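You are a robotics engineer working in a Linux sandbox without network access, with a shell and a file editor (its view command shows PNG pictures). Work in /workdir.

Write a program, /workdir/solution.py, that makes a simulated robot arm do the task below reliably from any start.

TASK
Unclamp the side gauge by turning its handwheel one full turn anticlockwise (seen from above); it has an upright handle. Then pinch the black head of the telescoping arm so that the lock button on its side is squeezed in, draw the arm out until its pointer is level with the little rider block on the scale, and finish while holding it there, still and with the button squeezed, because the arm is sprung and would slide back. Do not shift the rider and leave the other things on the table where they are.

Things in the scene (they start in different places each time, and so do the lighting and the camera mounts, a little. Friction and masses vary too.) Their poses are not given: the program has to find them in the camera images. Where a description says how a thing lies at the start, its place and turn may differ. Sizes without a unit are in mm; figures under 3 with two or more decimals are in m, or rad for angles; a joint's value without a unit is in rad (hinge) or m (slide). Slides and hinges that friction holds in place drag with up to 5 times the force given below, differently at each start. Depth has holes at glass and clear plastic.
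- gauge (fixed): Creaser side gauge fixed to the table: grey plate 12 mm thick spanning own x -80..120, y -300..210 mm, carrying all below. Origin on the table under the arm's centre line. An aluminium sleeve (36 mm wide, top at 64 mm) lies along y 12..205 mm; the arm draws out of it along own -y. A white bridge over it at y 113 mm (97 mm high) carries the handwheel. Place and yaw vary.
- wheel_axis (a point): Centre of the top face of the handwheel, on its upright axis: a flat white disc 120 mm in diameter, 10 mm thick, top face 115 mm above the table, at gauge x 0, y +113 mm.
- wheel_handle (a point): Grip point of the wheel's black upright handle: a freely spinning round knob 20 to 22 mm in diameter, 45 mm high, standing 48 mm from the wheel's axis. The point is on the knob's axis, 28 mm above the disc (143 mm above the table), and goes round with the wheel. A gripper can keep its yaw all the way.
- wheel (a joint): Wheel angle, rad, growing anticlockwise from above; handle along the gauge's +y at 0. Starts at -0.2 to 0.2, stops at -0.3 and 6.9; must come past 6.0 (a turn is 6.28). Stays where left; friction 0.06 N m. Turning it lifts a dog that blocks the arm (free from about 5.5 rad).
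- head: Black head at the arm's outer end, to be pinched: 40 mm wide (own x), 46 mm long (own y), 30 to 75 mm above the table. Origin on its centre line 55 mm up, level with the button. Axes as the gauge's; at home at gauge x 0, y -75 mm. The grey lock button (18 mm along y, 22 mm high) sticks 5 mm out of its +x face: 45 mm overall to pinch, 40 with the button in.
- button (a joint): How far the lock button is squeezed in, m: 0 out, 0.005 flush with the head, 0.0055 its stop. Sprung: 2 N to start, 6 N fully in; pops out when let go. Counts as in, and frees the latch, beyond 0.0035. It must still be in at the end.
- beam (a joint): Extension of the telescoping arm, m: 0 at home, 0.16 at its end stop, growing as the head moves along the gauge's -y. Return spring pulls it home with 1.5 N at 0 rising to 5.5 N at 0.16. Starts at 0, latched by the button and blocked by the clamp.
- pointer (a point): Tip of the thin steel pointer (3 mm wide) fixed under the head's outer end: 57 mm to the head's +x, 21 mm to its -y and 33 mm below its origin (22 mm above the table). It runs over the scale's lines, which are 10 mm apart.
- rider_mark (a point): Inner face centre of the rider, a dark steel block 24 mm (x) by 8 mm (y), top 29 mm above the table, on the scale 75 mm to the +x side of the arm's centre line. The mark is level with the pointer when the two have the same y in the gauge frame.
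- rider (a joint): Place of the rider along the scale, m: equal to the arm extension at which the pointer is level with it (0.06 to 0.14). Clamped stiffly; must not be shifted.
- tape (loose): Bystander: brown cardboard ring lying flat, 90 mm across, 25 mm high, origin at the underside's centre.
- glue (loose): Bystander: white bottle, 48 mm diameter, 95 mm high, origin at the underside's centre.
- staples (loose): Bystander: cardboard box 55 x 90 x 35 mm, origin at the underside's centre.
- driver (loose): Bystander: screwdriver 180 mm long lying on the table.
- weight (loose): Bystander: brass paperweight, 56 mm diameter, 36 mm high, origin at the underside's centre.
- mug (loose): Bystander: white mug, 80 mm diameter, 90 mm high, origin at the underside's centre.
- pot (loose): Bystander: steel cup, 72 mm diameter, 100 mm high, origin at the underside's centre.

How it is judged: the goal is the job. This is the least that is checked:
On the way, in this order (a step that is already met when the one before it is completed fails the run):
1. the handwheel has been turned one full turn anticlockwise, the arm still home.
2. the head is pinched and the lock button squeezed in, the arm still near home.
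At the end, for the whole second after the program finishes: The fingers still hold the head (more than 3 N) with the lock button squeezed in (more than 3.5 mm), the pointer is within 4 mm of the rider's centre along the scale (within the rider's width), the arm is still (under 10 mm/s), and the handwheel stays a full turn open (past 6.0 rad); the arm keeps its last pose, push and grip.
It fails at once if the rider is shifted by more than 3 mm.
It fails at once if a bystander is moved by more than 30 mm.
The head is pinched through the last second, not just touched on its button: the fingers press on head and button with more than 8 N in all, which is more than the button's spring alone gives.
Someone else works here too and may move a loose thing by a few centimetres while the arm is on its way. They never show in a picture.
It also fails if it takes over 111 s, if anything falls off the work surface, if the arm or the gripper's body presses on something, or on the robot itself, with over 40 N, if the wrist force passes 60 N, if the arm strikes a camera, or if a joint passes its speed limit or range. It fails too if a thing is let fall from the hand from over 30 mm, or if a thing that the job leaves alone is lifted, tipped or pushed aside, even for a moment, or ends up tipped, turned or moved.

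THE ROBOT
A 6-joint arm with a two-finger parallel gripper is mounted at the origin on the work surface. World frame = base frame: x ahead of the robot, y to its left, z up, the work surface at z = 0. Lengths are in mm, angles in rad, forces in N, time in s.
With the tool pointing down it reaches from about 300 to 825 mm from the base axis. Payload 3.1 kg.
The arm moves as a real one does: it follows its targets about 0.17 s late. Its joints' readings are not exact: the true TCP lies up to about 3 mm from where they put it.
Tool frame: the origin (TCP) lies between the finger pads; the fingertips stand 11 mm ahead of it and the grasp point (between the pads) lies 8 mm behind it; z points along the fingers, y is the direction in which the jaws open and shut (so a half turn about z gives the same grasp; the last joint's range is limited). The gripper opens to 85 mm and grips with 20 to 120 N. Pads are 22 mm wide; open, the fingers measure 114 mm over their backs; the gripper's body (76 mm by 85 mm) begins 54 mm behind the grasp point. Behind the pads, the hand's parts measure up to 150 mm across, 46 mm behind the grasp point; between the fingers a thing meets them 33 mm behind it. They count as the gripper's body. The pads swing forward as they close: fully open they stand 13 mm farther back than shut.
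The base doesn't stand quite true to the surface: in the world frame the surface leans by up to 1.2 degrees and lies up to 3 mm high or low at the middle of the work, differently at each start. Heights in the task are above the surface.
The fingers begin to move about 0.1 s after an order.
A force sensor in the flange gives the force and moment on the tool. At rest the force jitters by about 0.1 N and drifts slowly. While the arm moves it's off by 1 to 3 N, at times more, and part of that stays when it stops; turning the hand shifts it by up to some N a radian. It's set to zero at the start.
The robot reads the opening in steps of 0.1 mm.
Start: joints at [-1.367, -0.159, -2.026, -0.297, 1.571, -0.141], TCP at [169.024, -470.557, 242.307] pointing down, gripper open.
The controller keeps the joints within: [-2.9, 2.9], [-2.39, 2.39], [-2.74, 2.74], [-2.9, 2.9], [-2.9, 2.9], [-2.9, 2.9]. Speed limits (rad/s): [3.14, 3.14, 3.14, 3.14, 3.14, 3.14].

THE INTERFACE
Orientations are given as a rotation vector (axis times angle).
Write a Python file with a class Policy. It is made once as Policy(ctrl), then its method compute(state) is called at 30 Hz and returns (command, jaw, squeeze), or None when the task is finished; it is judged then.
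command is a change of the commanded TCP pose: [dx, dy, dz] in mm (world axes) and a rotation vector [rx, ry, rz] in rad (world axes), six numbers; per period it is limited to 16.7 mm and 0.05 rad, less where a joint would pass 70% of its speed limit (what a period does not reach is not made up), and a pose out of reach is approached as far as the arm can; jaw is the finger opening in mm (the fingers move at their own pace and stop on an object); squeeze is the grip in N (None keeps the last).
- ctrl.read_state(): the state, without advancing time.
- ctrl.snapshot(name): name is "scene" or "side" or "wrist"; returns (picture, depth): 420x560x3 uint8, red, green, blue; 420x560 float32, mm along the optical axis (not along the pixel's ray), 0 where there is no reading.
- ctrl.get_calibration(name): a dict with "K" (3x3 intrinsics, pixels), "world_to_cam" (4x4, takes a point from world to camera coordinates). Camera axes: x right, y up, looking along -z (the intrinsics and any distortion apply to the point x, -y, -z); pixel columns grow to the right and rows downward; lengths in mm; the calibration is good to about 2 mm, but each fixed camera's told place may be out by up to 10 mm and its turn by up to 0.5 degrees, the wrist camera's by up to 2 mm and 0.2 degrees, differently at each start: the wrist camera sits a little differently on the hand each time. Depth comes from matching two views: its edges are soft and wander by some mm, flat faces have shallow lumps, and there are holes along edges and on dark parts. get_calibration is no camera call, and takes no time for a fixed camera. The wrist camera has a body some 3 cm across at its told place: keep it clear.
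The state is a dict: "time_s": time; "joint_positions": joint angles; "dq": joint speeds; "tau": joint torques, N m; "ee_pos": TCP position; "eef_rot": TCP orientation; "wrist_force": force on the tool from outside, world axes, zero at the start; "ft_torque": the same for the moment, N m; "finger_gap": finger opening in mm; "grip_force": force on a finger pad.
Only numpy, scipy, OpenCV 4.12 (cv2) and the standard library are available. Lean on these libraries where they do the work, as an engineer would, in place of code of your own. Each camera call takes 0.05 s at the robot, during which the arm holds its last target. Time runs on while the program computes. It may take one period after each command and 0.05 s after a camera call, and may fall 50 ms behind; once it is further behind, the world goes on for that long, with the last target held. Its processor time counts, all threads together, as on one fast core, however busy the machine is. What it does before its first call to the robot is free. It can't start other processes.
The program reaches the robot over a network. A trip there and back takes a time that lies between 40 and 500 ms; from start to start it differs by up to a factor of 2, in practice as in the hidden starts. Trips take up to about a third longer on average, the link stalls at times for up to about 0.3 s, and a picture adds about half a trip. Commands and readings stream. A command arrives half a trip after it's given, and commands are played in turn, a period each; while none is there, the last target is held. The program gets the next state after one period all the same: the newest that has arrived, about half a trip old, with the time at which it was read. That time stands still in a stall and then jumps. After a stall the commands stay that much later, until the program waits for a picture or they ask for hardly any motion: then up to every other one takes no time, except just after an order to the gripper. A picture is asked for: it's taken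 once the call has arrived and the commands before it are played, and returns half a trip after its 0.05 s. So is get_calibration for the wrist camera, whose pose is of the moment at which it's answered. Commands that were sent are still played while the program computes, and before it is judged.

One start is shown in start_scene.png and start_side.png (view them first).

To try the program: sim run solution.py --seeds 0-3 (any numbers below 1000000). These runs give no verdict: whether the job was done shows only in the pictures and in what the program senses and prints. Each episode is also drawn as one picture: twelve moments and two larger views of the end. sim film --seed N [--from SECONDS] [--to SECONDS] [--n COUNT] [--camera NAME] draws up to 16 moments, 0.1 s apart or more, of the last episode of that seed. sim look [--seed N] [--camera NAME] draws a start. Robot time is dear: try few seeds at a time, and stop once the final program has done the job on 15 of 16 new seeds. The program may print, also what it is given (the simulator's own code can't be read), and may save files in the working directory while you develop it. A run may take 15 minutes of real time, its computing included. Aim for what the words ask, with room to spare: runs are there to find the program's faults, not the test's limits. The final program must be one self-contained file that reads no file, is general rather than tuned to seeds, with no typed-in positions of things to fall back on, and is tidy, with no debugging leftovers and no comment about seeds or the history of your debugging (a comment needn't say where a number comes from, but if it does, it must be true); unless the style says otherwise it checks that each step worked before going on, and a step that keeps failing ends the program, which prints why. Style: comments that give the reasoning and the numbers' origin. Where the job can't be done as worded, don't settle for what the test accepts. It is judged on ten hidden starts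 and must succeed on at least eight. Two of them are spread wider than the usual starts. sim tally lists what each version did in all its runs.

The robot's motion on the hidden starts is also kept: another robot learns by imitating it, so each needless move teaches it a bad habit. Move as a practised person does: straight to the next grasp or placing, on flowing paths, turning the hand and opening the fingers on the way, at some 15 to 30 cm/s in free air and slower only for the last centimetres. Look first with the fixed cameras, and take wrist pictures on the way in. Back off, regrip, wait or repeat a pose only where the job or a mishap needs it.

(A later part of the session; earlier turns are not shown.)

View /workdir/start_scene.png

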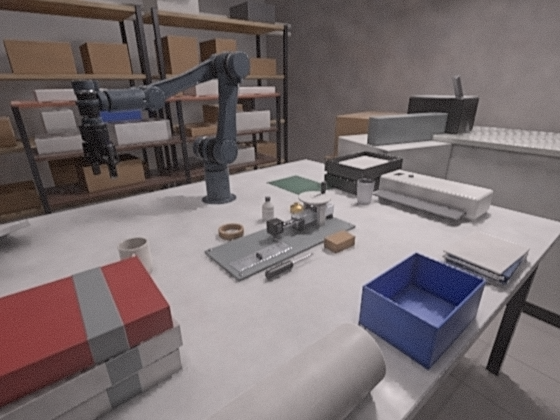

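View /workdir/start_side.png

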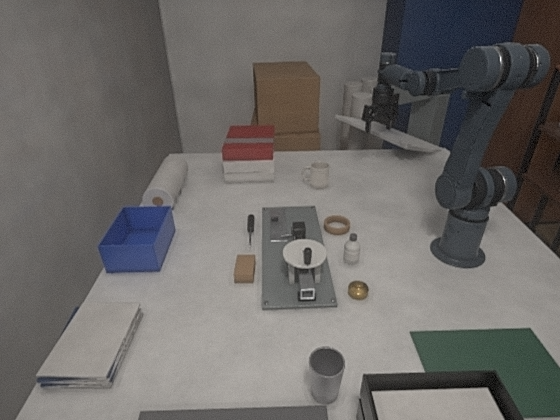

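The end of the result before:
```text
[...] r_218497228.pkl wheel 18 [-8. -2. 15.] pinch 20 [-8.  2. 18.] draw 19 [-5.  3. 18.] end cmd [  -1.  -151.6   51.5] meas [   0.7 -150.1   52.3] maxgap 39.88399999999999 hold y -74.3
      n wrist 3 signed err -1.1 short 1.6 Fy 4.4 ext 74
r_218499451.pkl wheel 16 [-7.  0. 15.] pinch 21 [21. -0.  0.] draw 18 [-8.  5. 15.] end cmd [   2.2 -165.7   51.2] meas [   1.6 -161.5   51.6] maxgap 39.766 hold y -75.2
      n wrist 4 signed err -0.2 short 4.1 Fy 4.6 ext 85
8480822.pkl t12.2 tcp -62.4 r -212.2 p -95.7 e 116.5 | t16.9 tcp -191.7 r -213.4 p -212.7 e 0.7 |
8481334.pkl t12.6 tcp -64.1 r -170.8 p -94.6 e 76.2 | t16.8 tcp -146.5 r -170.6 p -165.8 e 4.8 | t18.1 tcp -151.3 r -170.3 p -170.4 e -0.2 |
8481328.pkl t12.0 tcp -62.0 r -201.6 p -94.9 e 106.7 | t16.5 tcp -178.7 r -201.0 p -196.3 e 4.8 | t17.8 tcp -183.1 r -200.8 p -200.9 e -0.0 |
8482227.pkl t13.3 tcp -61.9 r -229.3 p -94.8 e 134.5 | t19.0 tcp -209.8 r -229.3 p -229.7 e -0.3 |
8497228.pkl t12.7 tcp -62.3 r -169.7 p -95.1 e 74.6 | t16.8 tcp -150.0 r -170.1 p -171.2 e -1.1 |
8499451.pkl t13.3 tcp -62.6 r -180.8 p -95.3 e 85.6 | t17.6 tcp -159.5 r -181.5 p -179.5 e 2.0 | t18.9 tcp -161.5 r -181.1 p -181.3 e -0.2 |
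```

```bash
cd /workdir; sed -n 1,100p solution.py; echo ...; sed -n '/^class Policy/,$p' solution.py; python3 -m pyflakes solution.py 2>&1 | head; awk 'length>110' solution.py
```

```text
"""Unclamp the side gauge, then draw its arm out to the rider and hold it there.

1. A fixed camera places the gauge to a centimetre or two.
2. A wrist picture from above the handle gives the wheel's axis and the handle.
   The hand grips the handle and carries it once round, keeping its yaw.
3. A wrist picture on the way down to the head gives head, pointer and rider.
   The hand pinches the head and draws it out by the pointer-to-rider distance.
4. A last wrist picture checks the pointer against the rider.

Everything is measured in depth, as heights above the table, so lighting and
colour do not matter. Units are mm, rad, N and s. "Gauge frame" is the frame of
the task description: z up from the table, the arm drawing out along -y.
"""
from dataclasses import dataclass

import cv2
import numpy as np
from scipy.optimize import least_squares
from scipy.spatial.transform import Rotation

# The gauge, from the task description, in the gauge frame.
PLATE_X, PLATE_Y, PLATE_TOP = (-80.0, 120.0), (-300.0, 210.0), 12.0
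ACROSS_SLIDE = np.array([1.0, 0.0, 0.0])
AXIS = np.array([0.0, 113.0])
DISC_RADIUS, DISC_TOP = 60.0, 115.0
CRANK, HANDLE_TOP = 48.0, 160.0
HEAD = np.array([0.0, -75.0])
HEAD_TOP, BUTTON_HEIGHT = 75.0, 55.0
POINTER_AHEAD = 21.0                  # of the head's origin, towards -y
RIDER_X, RIDER_TOP = 75.0, 29.0
RIDER_RANGE = (60.0, 140.0)
SPRING_PRELOAD, SPRING_RATE = 1.5, 4.0 / 160

# The robot, from its description. Commands are increments on the start pose;
# the measured pose cannot stand in for it, as the arm starts some mm sagged.
PERIOD = 1 / 30
START_TCP = np.array([169.024, -470.557, 242.307])
START_YAW = -1.367 + 0.141            # of tool x: first joint minus last joint
GRASP_BEHIND_TCP = 8.0

# Hand pointing down, jaws across the gauge, camera on the -y side. That pinches
# the button, keeps the camera clear of the wheel and shows it the pointer.
HAND_IN_GAUGE = np.array([[0.0, -1, 0], [-1, 0, 0], [0, 0, -1]])

# TCP places in the gauge frame.
# 50 mm of air between fingertips and handle covers the fixed cameras' error.
WHEEL_VIEW = np.array([0.0, AXIS[1] + CRANK, 220.0])
# Just short of the head, so that the base joint keeps one direction from the wheel
# to the end of the draw: after a reversal its friction costs up to a centimetre.
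# The camera sees 15 degrees past the vertical; tipped 11 more, it has the farthest rider.
HEAD_VIEW, HEAD_VIEW_TIP = np.array([0.0, -62.0, 180.0]), np.radians(-11)
# 3 mm above the handle's grip point, so the fingertips clear the disc by 12 mm.
HANDLE_TCP_Z = 146.0 - GRASP_BEHIND_TCP
HEAD_TCP_Z = BUTTON_HEIGHT + 2.0 - GRASP_BEHIND_TCP

# Openings leave at least 7 mm a side. Both parts are moved with the lightest grip:
# they cannot leave their guides, so the fingers must give before forces build up.
HANDLE_JAW, HEAD_JAW, LIGHT_GRIP = 50.0, 66.0, 20.0
# For the final hold: five times the button's 6 N.
HOLD_GRIP = 30.0
HANDLE_GAP = (17.0, 25.0)             # round the knob's 20 to 22
HEAD_GAP = (37.0, 40.8)               # 40 with the button flush, 41.5 at its 3.5 mm
HEAD_SLIP_GAP = (37.0, 47.0)          # still on the head, button in or out

# From trial grasps: off centre towards the gauge's +x, the arm wedges (30 N and more)
# and the button may stay out; off centre the other way, it gives. So err that way.
GRASP_BIAS = -0.8
# The pads swing forward as they press the button: close slowly and rise a little meanwhile.
PINCH_LIFT, PINCH_SPEED = 2.0, 25.0
# While it holds a guided part, the hand drifts with any force across the guide.
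# The gain is low because the loop has half a second of delay or more. Light forces
# are left alone: nearly unloaded, the robot's servo creeps on towards its target.
GIVE_GAIN, GIVE_DEADBAND, GIVE_LIMIT = 0.1, 12.0, 4.0     # mm/s per N, N, mm

FREE_SPEED, NEAR_SPEED, TURN_SPEED, DRAW_SPEED = 280.0, 160.0, 100.0, 80.0
# An arm that lags cuts inside a circle, by the square of its speed. In mm at TURN_SPEED.
CORNER_CUT = 1.3
# Under load the hand trails its target by some mm, so aim 7 mm (in rad) past the full
# turn. That is 6.73 rad at most, short of the wheel's stop at 6.9.
OVERTURN = 0.15
# Pulling on the spring, the robot stops short of its target. In mm per N, from the low
# end of what trial draws showed: making up a shortfall is easier than going back.
PULL_LAG = 0.8
# Where the slide runs nearly square to the robot's reach, shoulder and elbow stick, and
# trial draws dragged them along with up to 45 N. So any change of reach is overdone by
# this factor, up to these limits (mm inward, outward), to let their motors do the work.
REACH_GAIN, REACH_LEAD = 7.0, (-1.6, 0.9)
FORCE_LIMIT = 52.0                    # short of the wrist's 60 N
LEVEL_TOLERANCE = 1.5                 # of the 4 mm allowed
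TRIES, TRIMS = 3, 6


class StepFailed(Exception):
    """A step did not work; the message says why."""


def rot_z(angle):
    return Rotation.from_rotvec([0, 0, angle]).as_matrix()


...
class Policy:
    """The job is written as a generator that yields one command a period."""

    def __init__(self, ctrl):
        self.ctrl = ctrl
        self.state = None
        self.target = Pose(rot_z(START_YAW) @ np.diag([1.0, -1, -1]), START_TCP.copy())
        self.jaw, self.grip = HANDLE_JAW, LIGHT_GRIP
        self.force_zero = np.zeros(3)         # the sensor's reading with the hand free
        self.give = np.zeros(3)               # how far the hand has yielded, gauge frame
        self.intrinsics = self.mount = None   # of the wrist camera
        self.gauge = None                     # best estimate of the gauge frame
        self.wheel_angle = 0.0                # last known, counting whole turns
        self.wheel_goal = None
        self.job = self.run()

    def compute(self, state):
        self.state = state
        return next(self.job, None)

    def run(self):
        try:
            self.survey()
            yield from self.attempt(self.turn_wheel, self.leave_handle)
            yield from self.attempt(self.draw_arm, self.leave_head)
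            yield from self.level_pointer()
        except StepFailed as failure:
            print(f"Stopped: {failure}.")

    def attempt(self, step, recover):
        for tries_left in reversed(range(TRIES)):
            try:
                return (yield from step())
            except StepFailed as failure:
                yield from recover()
                if not tries_left:
                    raise
                print(f"Trying again: {failure}.")

    # ---- steps

    def survey(self):
        """Before moving: read the wrist camera's mount and find the gauge."""
        calibration = self.ctrl.get_calibration("wrist")
        self.intrinsics = calibration["K"]
        self.mount = tool_pose(self.ctrl.read_state()).inverse() @ camera_pose(calibration)
        # The side camera is the nearer and looks down more steeply.
        for name in ("side", "scene") * 2:
            _, depth = self.ctrl.snapshot(name)
            calibration = self.ctrl.get_calibration(name)
            try:
                self.gauge = locate_gauge(DepthView(depth, calibration["K"], camera_pose(calibration)))
                return
            except StepFailed as failure:
                print(f"The {name} camera {failure}.")
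        raise StepFailed("neither fixed camera shows the gauge")

    def turn_wheel(self):
        yield from self.move([WHEEL_VIEW], FREE_SPEED, ramp=0.6)
        view = yield from self.look_on_arrival()
        tool = tool_pose(self.state)
        self.mount = planar(0, -jaw_centre(view, tool, self.state["finger_gap"])) @ self.mount
        view.camera = tool @ self.mount
        self.gauge, seen = measure_wheel(view, self.gauge)
        start = self.wheel_angle = seen + 2 * np.pi * round((self.wheel_angle - seen) / (2 * np.pi))
        if self.wheel_goal is None:
            # A full turn both from where it stood and from its zero.
            self.wheel_goal = np.clip(start, 0.0, 0.3) + 2 * np.pi

        centre = np.array([AXIS[0] + GRASP_BIAS, AXIS[1], HANDLE_TCP_Z])
        grasp = centre + CRANK * outward(start)
        yield from self.move([grasp + [0, 0, 55], grasp], NEAR_SPEED, force_limit=20)
        self.jaw = 0.0
        yield from self.wait_for(lambda: self.grips(HANDLE_GAP), 2.5, "the handle is not in the fingers")

        sweep = self.wheel_goal + OVERTURN - start
        angles = start + sweep * progress(abs(sweep) * CRANK, TURN_SPEED, ramp=0.6)
        speeds = CRANK * np.diff(angles, prepend=start) / PERIOD
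        for angle, speed in zip(angles, speeds):
            radius = CRANK + CORNER_CUT * (speed / TURN_SPEED) ** 2
            yield self.guided(centre + radius * outward(angle), across=outward(self.follow_wheel()))
        # While the handle stays in the fingers, the hand's angle is the wheel's.
        yield from self.wait_for(lambda: self.follow_wheel() > self.wheel_goal, 2.0,
                                 "the wheel did not come all the way round")
        yield from self.release(HEAD_JAW)

    def leave_handle(self):
        yield from self.release(HANDLE_JAW)
        yield from self.rise(WHEEL_VIEW[2])

    def draw_arm(self):
        # Up first, off the disc; the handle leaves through the open side of the jaws.
        here = self.gauge.to_local(self.target.pos)
        over = [here[0], (3 * here[1] + HEAD_VIEW[1]) / 4, HEAD_VIEW[2] + 30]
        yield from self.move([over, HEAD_VIEW], FREE_SPEED, tip=HEAD_VIEW_TIP)
        view = yield from self.look_on_arrival()
        self.gauge = measure_head(view, self.gauge)
        extension = (measure_pointer(view, self.gauge, HEAD[1] - POINTER_AHEAD)
                     - measure_rider(view, self.gauge))

        grasp = np.array([HEAD[0] + GRASP_BIAS, HEAD[1], HEAD_TCP_Z])
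        yield from self.move([grasp + [0, 0, 90], grasp], NEAR_SPEED, force_limit=20)
        yield from self.pinch(grasp)
        # Count from where the hand really took hold, which is a little off its target.
        held = self.gauge.to_local(self.state["ee_pos"])
        pull = SPRING_PRELOAD + SPRING_RATE * extension
        yield from self.draw(held, extension + PULL_LAG * pull)

    def pinch(self, grasp):
        """Close quickly to just outside the button, then slowly until it is in."""
        opening, lift = 50.0, 0.0
        deadline = self.state["time_s"] + 4.0
        while not self.grips(HEAD_GAP):
            if self.state["time_s"] > deadline:
                raise StepFailed("the head is not pinched with its button in")
            opening -= PINCH_SPEED * PERIOD
            self.jaw = opening if opening > HEAD_GAP[0] else 0.0
            lift = min(lift + PINCH_LIFT * PERIOD / 0.3, PINCH_LIFT)
            yield self.guided(grasp + [0, 0, lift], across=ACROSS_SLIDE)

    def draw(self, held, distance):
        """Carry the pinched head out along its slide, starting from the place `held`."""
        base = self.gauge.to_local(np.zeros(3))
        place = self.gauge.to_local(self.target.pos)
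        start_y, lead, self.give = place[1], 0.0, np.zeros(3)
        for share in progress(distance, DRAW_SPEED, ramp=0.45):
            y = start_y + share * (held[1] - distance - start_y)
            reach_before, reach = np.hypot(held[0] - base[0], np.array([place[1], y]) - base[1])
            lead = np.clip(lead + REACH_GAIN * (reach - reach_before), *REACH_LEAD)
            # The pinch has pulled the hand onto the slide's true line: ease the target there too.
            x = held[0] + lead * np.sign(held[0] - base[0])
            place[:2] = place[0] + 0.4 * (x - place[0]), y
            yield self.guided(place, across=ACROSS_SLIDE)
            self.check_gap(HEAD_SLIP_GAP, "the head slipped from the fingers")
        self.grip = HOLD_GRIP
        yield from self.wait_for(lambda: self.at_rest(within=14) and self.grips(HEAD_GAP), 4.0,
                                 "the head does not come to rest with its button in",
                                 lambda: self.guided(place, across=ACROSS_SLIDE))

    def trim(self, error):
        """Draw the head `error` mm further out, or let it back if that is negative."""
        start = self.gauge.to_local(self.target.pos) - self.give
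        # Friction lets the hand trail its target: count from whichever of the two is ahead.
        ahead = (min if error > 0 else max)(start[1], self.gauge.to_local(self.state["ee_pos"])[1])
        shift = np.array([0, ahead - error - start[1], 0])
        # Too small a move to watch for in the readings: allow 0.5 s for it to die down.
        for share in np.r_[progress(abs(shift[1]), DRAW_SPEED, ramp=0.2), np.ones(15)]:
            yield self.guided(start + share * shift, across=ACROSS_SLIDE)

    def leave_head(self):
        # Guide a drawn arm home rather than let it spring back.
        here = self.gauge.to_local(tool_pose(self.state).pos)
        if self.jaw == 0:
            yield from self.move([[*HEAD, here[2]]], DRAW_SPEED, force_limit=np.inf)
        yield from self.release(HEAD_JAW)
        yield from self.rise(HEAD_VIEW[2])

    def level_pointer(self):
        """Compare pointer and rider, now side by side in one picture, and trim."""
        trouble = "the pointer does not come level with the rider"
        for _ in range(TRIMS):
            view = self.wrist_view()
            seen_at = np.array(self.state["ee_pos"])
            try:
                rider_y = measure_rider(view, self.gauge)
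                error = measure_pointer(view, self.gauge, rider_y) - rider_y
            except StepFailed as failure:
                trouble = failure
                continue
            if abs(error) > LEVEL_TOLERANCE:
                yield from self.trim(error)
                continue
            # The picture counts only if the hand is not creeping on.
            yield from self.hold(0.4)
            self.check_gap(HEAD_GAP, "the button is not held in")
            if np.linalg.norm(self.state["ee_pos"] - seen_at) < 0.4:
                print(f"Done: holding the pointer {abs(error):.1f} mm from the rider's centre.")
                return
        raise StepFailed(trouble)

    # ---- building blocks

    def command(self, pos, rot):
        turn = Rotation.from_matrix(rot @ self.target.rot.T).as_rotvec()
        change = np.r_[pos - self.target.pos, turn]
        self.target = Pose(rot, pos)
        return change, self.jaw, self.grip

    def guided(self, place, across):
        """Command a place in the gauge frame, yielding to force upward and along `across`."""
        self.check_force(FORCE_LIMIT)
        force = (self.state["wrist_force"] - self.force_zero) @ self.gauge.rot
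        for axis in (across, np.array([0.0, 0.0, 1.0])):
            push = force @ axis
            self.give += GIVE_GAIN * PERIOD * (push - np.clip(push, -GIVE_DEADBAND, GIVE_DEADBAND)) * axis
        self.give = np.clip(self.give, -GIVE_LIMIT, GIVE_LIMIT)
        return self.command(self.gauge.to_parent(place + self.give), self.target.rot)

    def stay(self):
        return np.zeros(6), self.jaw, self.grip

    def hold(self, seconds):
        for _ in range(round(seconds / PERIOD)):
            yield self.stay()

    def move(self, controls, speed, ramp=0.45, force_limit=FORCE_LIMIT, tip=0.0):
        """Follow a curve to the last control point (gauge frame), turning the hand on the way.

        It ends square to the gauge, but for `tip` about the gauge's x.
        """
        start = self.target
        end_rot = self.gauge.rot @ Rotation.from_rotvec([tip, 0, 0]).as_matrix() @ HAND_IN_GAUGE
        turn = Rotation.from_matrix(end_rot @ start.rot.T).as_rotvec()
        for pos, share in zip(*bezier([start.pos, *self.gauge.to_parent(controls)], speed, ramp)):
            yield self.command(pos, Rotation.from_rotvec(share * turn).as_matrix() @ start.rot)
            self.check_force(force_limit)

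    def rise(self, height):
        here = self.gauge.to_local(self.target.pos)
        if here[2] < height - 10:
            yield from self.move([[*here[:2], height]], NEAR_SPEED, force_limit=np.inf)

    def wait_for(self, condition, seconds, complaint, meanwhile=None):
        deadline = self.state["time_s"] + seconds
        while not condition():
            if self.state["time_s"] > deadline:
                raise StepFailed(complaint)
            yield (meanwhile or self.stay)()

    def at_rest(self, within):
        """The readings are late, so the arm is by now closer and slower than they say."""
        return (np.linalg.norm(self.state["ee_pos"] - self.target.pos) < within
                and np.abs(self.state["dq"]).max() < 0.04)

    def wrist_view(self):
        _, depth = self.ctrl.snapshot("wrist")
        self.state = self.ctrl.read_state()
        return DepthView(depth, self.intrinsics, tool_pose(self.state) @ self.mount)

    def look_on_arrival(self):
        """With the hand free and still: take a wrist picture and zero the force."""
        yield from self.wait_for(lambda: self.at_rest(within=6), 3.0, "the arm does not reach its target")
        view = self.wrist_view()
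        self.force_zero = np.array(self.state["wrist_force"])
        return view

    def grips(self, gap_range):
        return (self.state["grip_force"] > LIGHT_GRIP / 2
                and gap_range[0] < self.state["finger_gap"] < gap_range[1])

    def release(self, opening):
        """The fingers start 0.1 s after the order and the arm 0.17 s: a short lead is enough."""
        self.jaw, self.grip, self.give = opening, LIGHT_GRIP, np.zeros(3)
        yield from self.hold(0.15)

    def follow_wheel(self):
        """Check the hold on the handle and update the wheel's angle from the hand's place."""
        self.check_gap(HANDLE_GAP, "the handle slipped from the fingers")
        x, y = self.gauge.to_local(self.state["ee_pos"])[:2] - AXIS
        self.wheel_angle += (np.arctan2(-x, y) - self.wheel_angle + np.pi) % (2 * np.pi) - np.pi
        return self.wheel_angle

    def check_gap(self, gap_range, complaint):
        if not gap_range[0] < self.state["finger_gap"] < gap_range[1]:
            raise StepFailed(f"{complaint} (opening {self.state['finger_gap']:.1f} mm)")

    def check_force(self, limit):
        force = np.linalg.norm(self.state["wrist_force"] - self.force_zero)
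        if force > limit:
            raise StepFailed(f"the hand met {force:.0f} N")
```

```bash
cd /workdir; python3 - <<'E'
s=open('solution.py').read()
def rep(a,b):
    global s
    assert s.count(a)==1,a
    s=s.replace(a,b)
rep("HEAD_TCP_Z = ","# Pads over the button, with the fingertips 9 mm above the rider's top.\nHEAD_TCP_Z = ")
rep("FREE_SPEED, NEAR_SPEED, TURN","# mm/s: across free air, down to a grasp, round the wheel, along the slide.\nFREE_SPEED, NEAR_SPEED, TURN")
rep("""# An arm that lags cuts inside a circle, by the square of its speed. In mm at TURN_SPEED.
""","""# An arm that lags cuts inside a circle, by the square of its speed. In mm at TURN_SPEED,
# chosen for low radial force on the handle.
""")
rep("""so aim 7 mm (in rad) past the full
# turn. That is 6.73 rad at most, short of the wheel's stop at 6.9.""","""so aim 0.15 rad (7 mm) past the
# full turn. That is 6.73 rad at most, short of the wheel's stop at 6.9.""")
rep("""# Pulling on the spring, the robot stops short of its target. In mm per N, from the low
# end of what trial draws showed: making up a shortfall is easier than going back.""","""# Pulling on the spring's 3 to 5 N, the robot stops 1 to 9 mm short of its target (measured).
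# In mm per N, on the low side: making up a shortfall is easier than going back.""")
rep("""shoulder and elbow stick, and
# trial draws dragged them along with up to 45 N. So any change of reach is overdone by
# this factor,""","""shoulder and elbow stick, and
# dragging them along takes up to 45 N (measured). So any change of reach is overdone by
# this factor,""")
rep("# From trial grasps: off centre towards the gauge's +x, the arm wedges (30 N and more)","# Off centre towards the gauge's +x, the robot's arm wedges (30 N and more, measured)")
open('solution.py','w').write(s)
E
sim run solution.py --seeds 100-107
```

```text
seed 100: ran (18.89 s, 0.05 s of it while the program computed)
  peaks (forces smoothed over 0.04 s; joint_speed as a share of its limit): {'wrist_N': 26.06, 'joint_speed': 0.28}
  printed:
    Done: holding the pointer 1.1 mm from the rider's centre.
seed 101: ran (19.01 s)
  peaks (forces smoothed over 0.04 s; joint_speed as a share of its limit): {'wrist_N': 33.51, 'joint_speed': 0.26}
  printed:
    Done: holding the pointer 0.1 mm from the rider's centre.
seed 102: ran (18.42 s, 0.05 s of it while the program computed)
  peaks (forces smoothed over 0.04 s; joint_speed as a share of its limit): {'wrist_N': 24.38, 'joint_speed': 0.32}
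  printed:
    Done: holding the pointer 0.8 mm from the rider's centre.
seed 103: ran (22.65 s, 0.05 s of it while the program computed)
  peaks (forces smoothed over 0.04 s; joint_speed as a share of its limit): {'wrist_N': 18.95, 'joint_speed': 0.24}
  printed:
    Done: holding the pointer 0.6 mm from the rider's centre.
seed 104: ran (20.07 s)
  peaks (forces smoothed over 0.04 s; joint_speed as a share of its limit): {'wrist_N': 25.31, 'joint_speed': 0.3}
  printed:
    Done: holding the pointer 0.8 mm from the rider's centre.
seed 105: ran (19.78 s, 0.05 s of it while the program computed)
  peaks (forces smoothed over 0.04 s; joint_speed as a share of its limit): {'wrist_N': 19.18, 'joint_speed': 0.29}
  printed:
    Done: holding the pointer 0.1 mm from the rider's centre.
seed 106: ran (20.62 s, 0.05 s of it while the program computed)
  peaks (forces smoothed over 0.04 s; joint_speed as a share of its limit): {'wrist_N': 18.82, 'joint_speed': 0.28}
  printed:
    Done: holding the pointer 0.8 mm from the rider's centre.
seed 107: ran (19.13 s)
  peaks (forces smoothed over 0.04 s; joint_speed as a share of its limit): {'wrist_N': 18.38, 'joint_speed': 0.25}
  printed:
    Done: holding the pointer 0.7 mm from the rider's centre.
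seed 100 drawn, picture: /workdir/pics/film_69_100.png
seed 101 drawn, picture: /workdir/pics/film_69_101.png
seed 102 drawn, picture: /workdir/pics/film_69_102.png
seed 103 drawn, picture: /workdir/pics/film_69_103.png
seed 104 drawn, picture: /workdir/pics/film_69_104.png
seed 105 drawn, picture: /workdir/pics/film_69_105.png
seed 106 drawn, picture: /workdir/pics/film_69_106.png
seed 107 drawn, picture: /workdir/pics/film_69_107.png
8 run
```

```bash
cd /workdir; sim run solution.py --seeds 108-115 | grep -v printed; python3 - <<'E'
import cv2,glob,numpy as np
T=[];S=[]
for s in range(100,116):
    im=cv2.imread(glob.glob(f'pics/film_*_{s}.png')[0])
    w=cv2.resize(im[675+120:675+400,60:460],None,fx=1.1,fy=1.1);cv2.putText(w,str(s),(5,20),0,.7,(0,0,255),2);T.append(w)
    w=cv2.resize(im[675+130:675+410,720:1120],None,fx=1.1,fy=1.1);cv2.putText(w,str(s),(5,20),0,.7,(0,0,255),2);S.append(w)
for n,X in (('a',T),('b',S)):cv2.imwrite(f'pics/{n}.png',np.vstack([np.hstack(X[i:i+4]) for i in range(0,16,4)]))
E
sim tally | tail -4
```

View /workdir/pics/a.png

View /workdir/pics/b.png

```text
seed 108: ran (18.92 s, 0.05 s of it while the program computed)
  peaks (forces smoothed over 0.04 s; joint_speed as a share of its limit): {'wrist_N': 14.94, 'joint_speed': 0.29}
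    Done: holding the pointer 0.4 mm from the rider's centre.
seed 109: ran (21.53 s, 0.05 s of it while the program computed)
  peaks (forces smoothed over 0.04 s; joint_speed as a share of its limit): {'wrist_N': 23.7, 'joint_speed': 0.26}
    Done: holding the pointer 0.0 mm from the rider's centre.
seed 110: ran (19.71 s, 0.05 s of it while the program computed)
  peaks (forces smoothed over 0.04 s; joint_speed as a share of its limit): {'wrist_N': 17.19, 'joint_speed': 0.27}
    Done: holding the pointer 0.2 mm from the rider's centre.
seed 111: ran (18.86 s)
  peaks (forces smoothed over 0.04 s; joint_speed as a share of its limit): {'wrist_N': 21.23, 'joint_speed': 0.28}
    Done: holding the pointer 0.1 mm from the rider's centre.
seed 112: ran (20.78 s)
  peaks (forces smoothed over 0.04 s; joint_speed as a share of its limit): {'wrist_N': 21.61, 'joint_speed': 0.29}
    Done: holding the pointer 0.0 mm from the rider's centre.
seed 113: ran (19.82 s)
  peaks (forces smoothed over 0.04 s; joint_speed as a share of its limit): {'wrist_N': 23.3, 'joint_speed': 0.27}
    Done: holding the pointer 0.3 mm from the rider's centre.
seed 114: ran (20.27 s)
  peaks (forces smoothed over 0.04 s; joint_speed as a share of its limit): {'wrist_N': 19.92, 'joint_speed': 0.3}
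    Done: holding the pointer 0.0 mm from the rider's centre.
seed 115: ran (20.37 s)
  peaks (forces smoothed over 0.04 s; joint_speed as a share of its limit): {'wrist_N': 19.94, 'joint_speed': 0.28}
    Done: holding the pointer 1.3 mm from the rider's centre.
seed 108 drawn, picture: /workdir/pics/film_77_108.png
seed 109 drawn, picture: /workdir/pics/film_77_109.png
seed 110 drawn, picture: /workdir/pics/film_77_110.png
seed 111 drawn, picture: /workdir/pics/film_77_111.png
seed 112 drawn, picture: /workdir/pics/film_77_112.png
seed 113 drawn, picture: /workdir/pics/film_77_113.png
seed 114 drawn, picture: /workdir/pics/film_77_114.png
seed 115 drawn, picture: /workdir/pics/film_77_115.png
8 run
version 11, dev/logged.py: 8 runs, on seeds 3-4,7-8,11-14; peak wrist force 42 N, highest fall 0 mm, largest shift of a thing to be left alone 0 mm
version 12, dev/logged.py: 4 runs, on seeds 0,3-4,12; peak wrist force 42 N, highest fall 0 mm, largest shift of a thing to be left alone 0 mm
version 13, dev/logged.py: 6 runs, on seeds 0,3-4,7-8,12; peak wrist force 30 N, highest fall 0 mm, largest shift of a thing to be left alone 0 mm
version 14, solution.py as it stands: 16 runs, on seeds 100-115; peak wrist force 34 N, highest fall 0 mm, largest shift of a thing to be left alone 0 mm
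```

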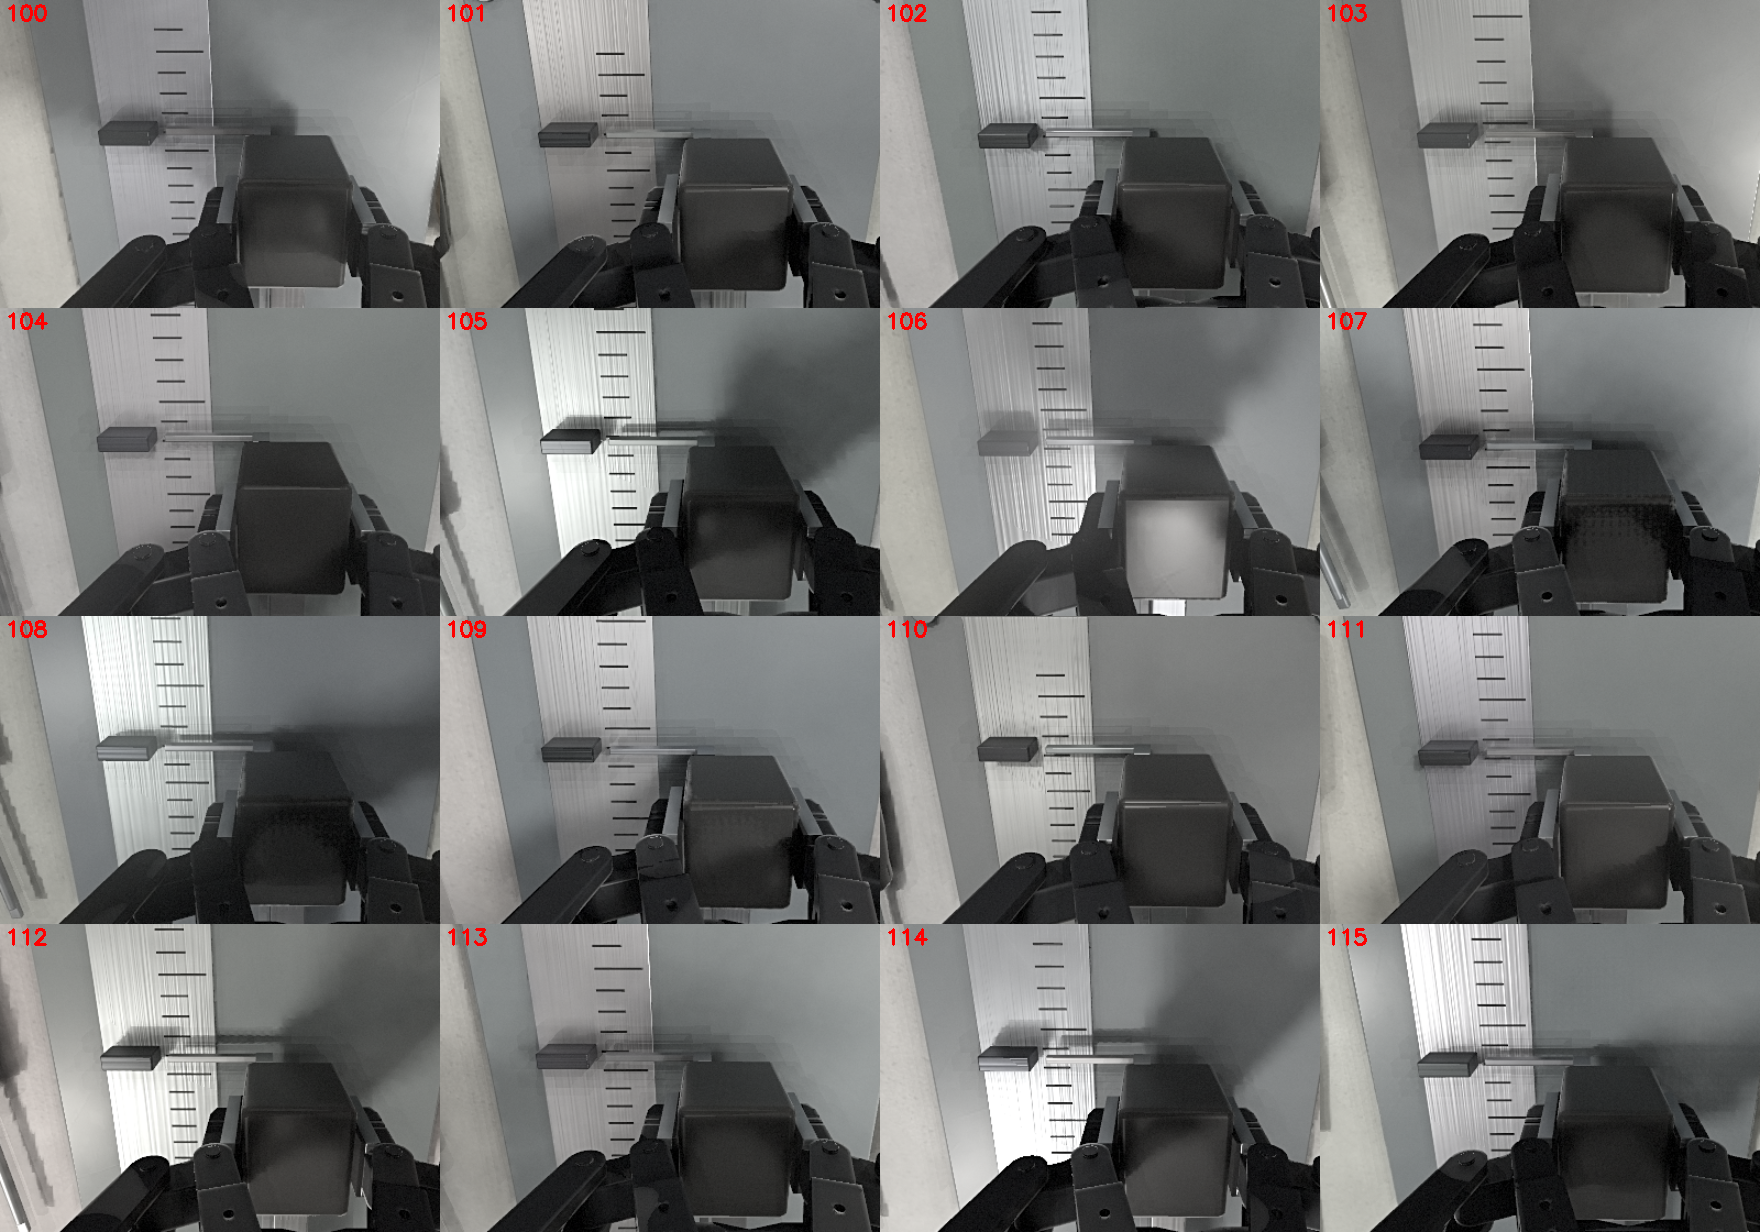

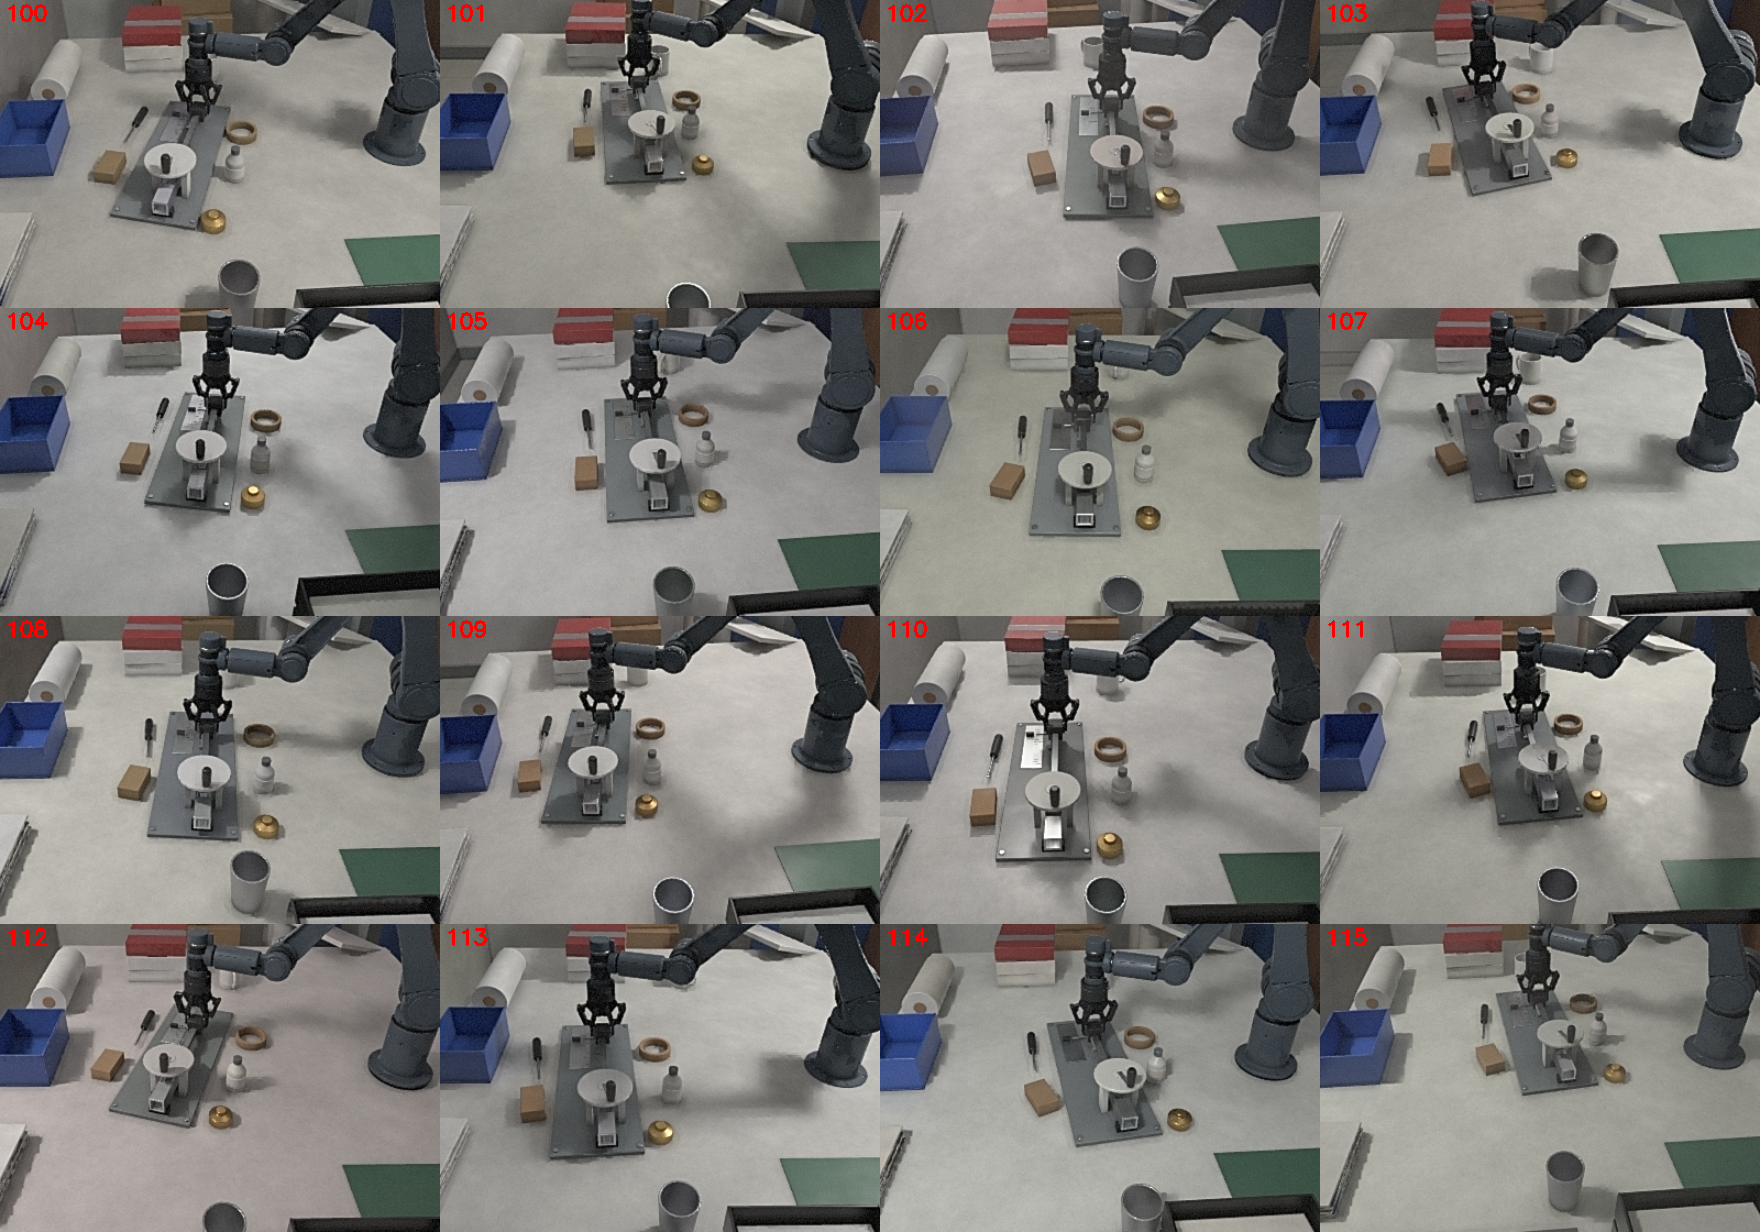

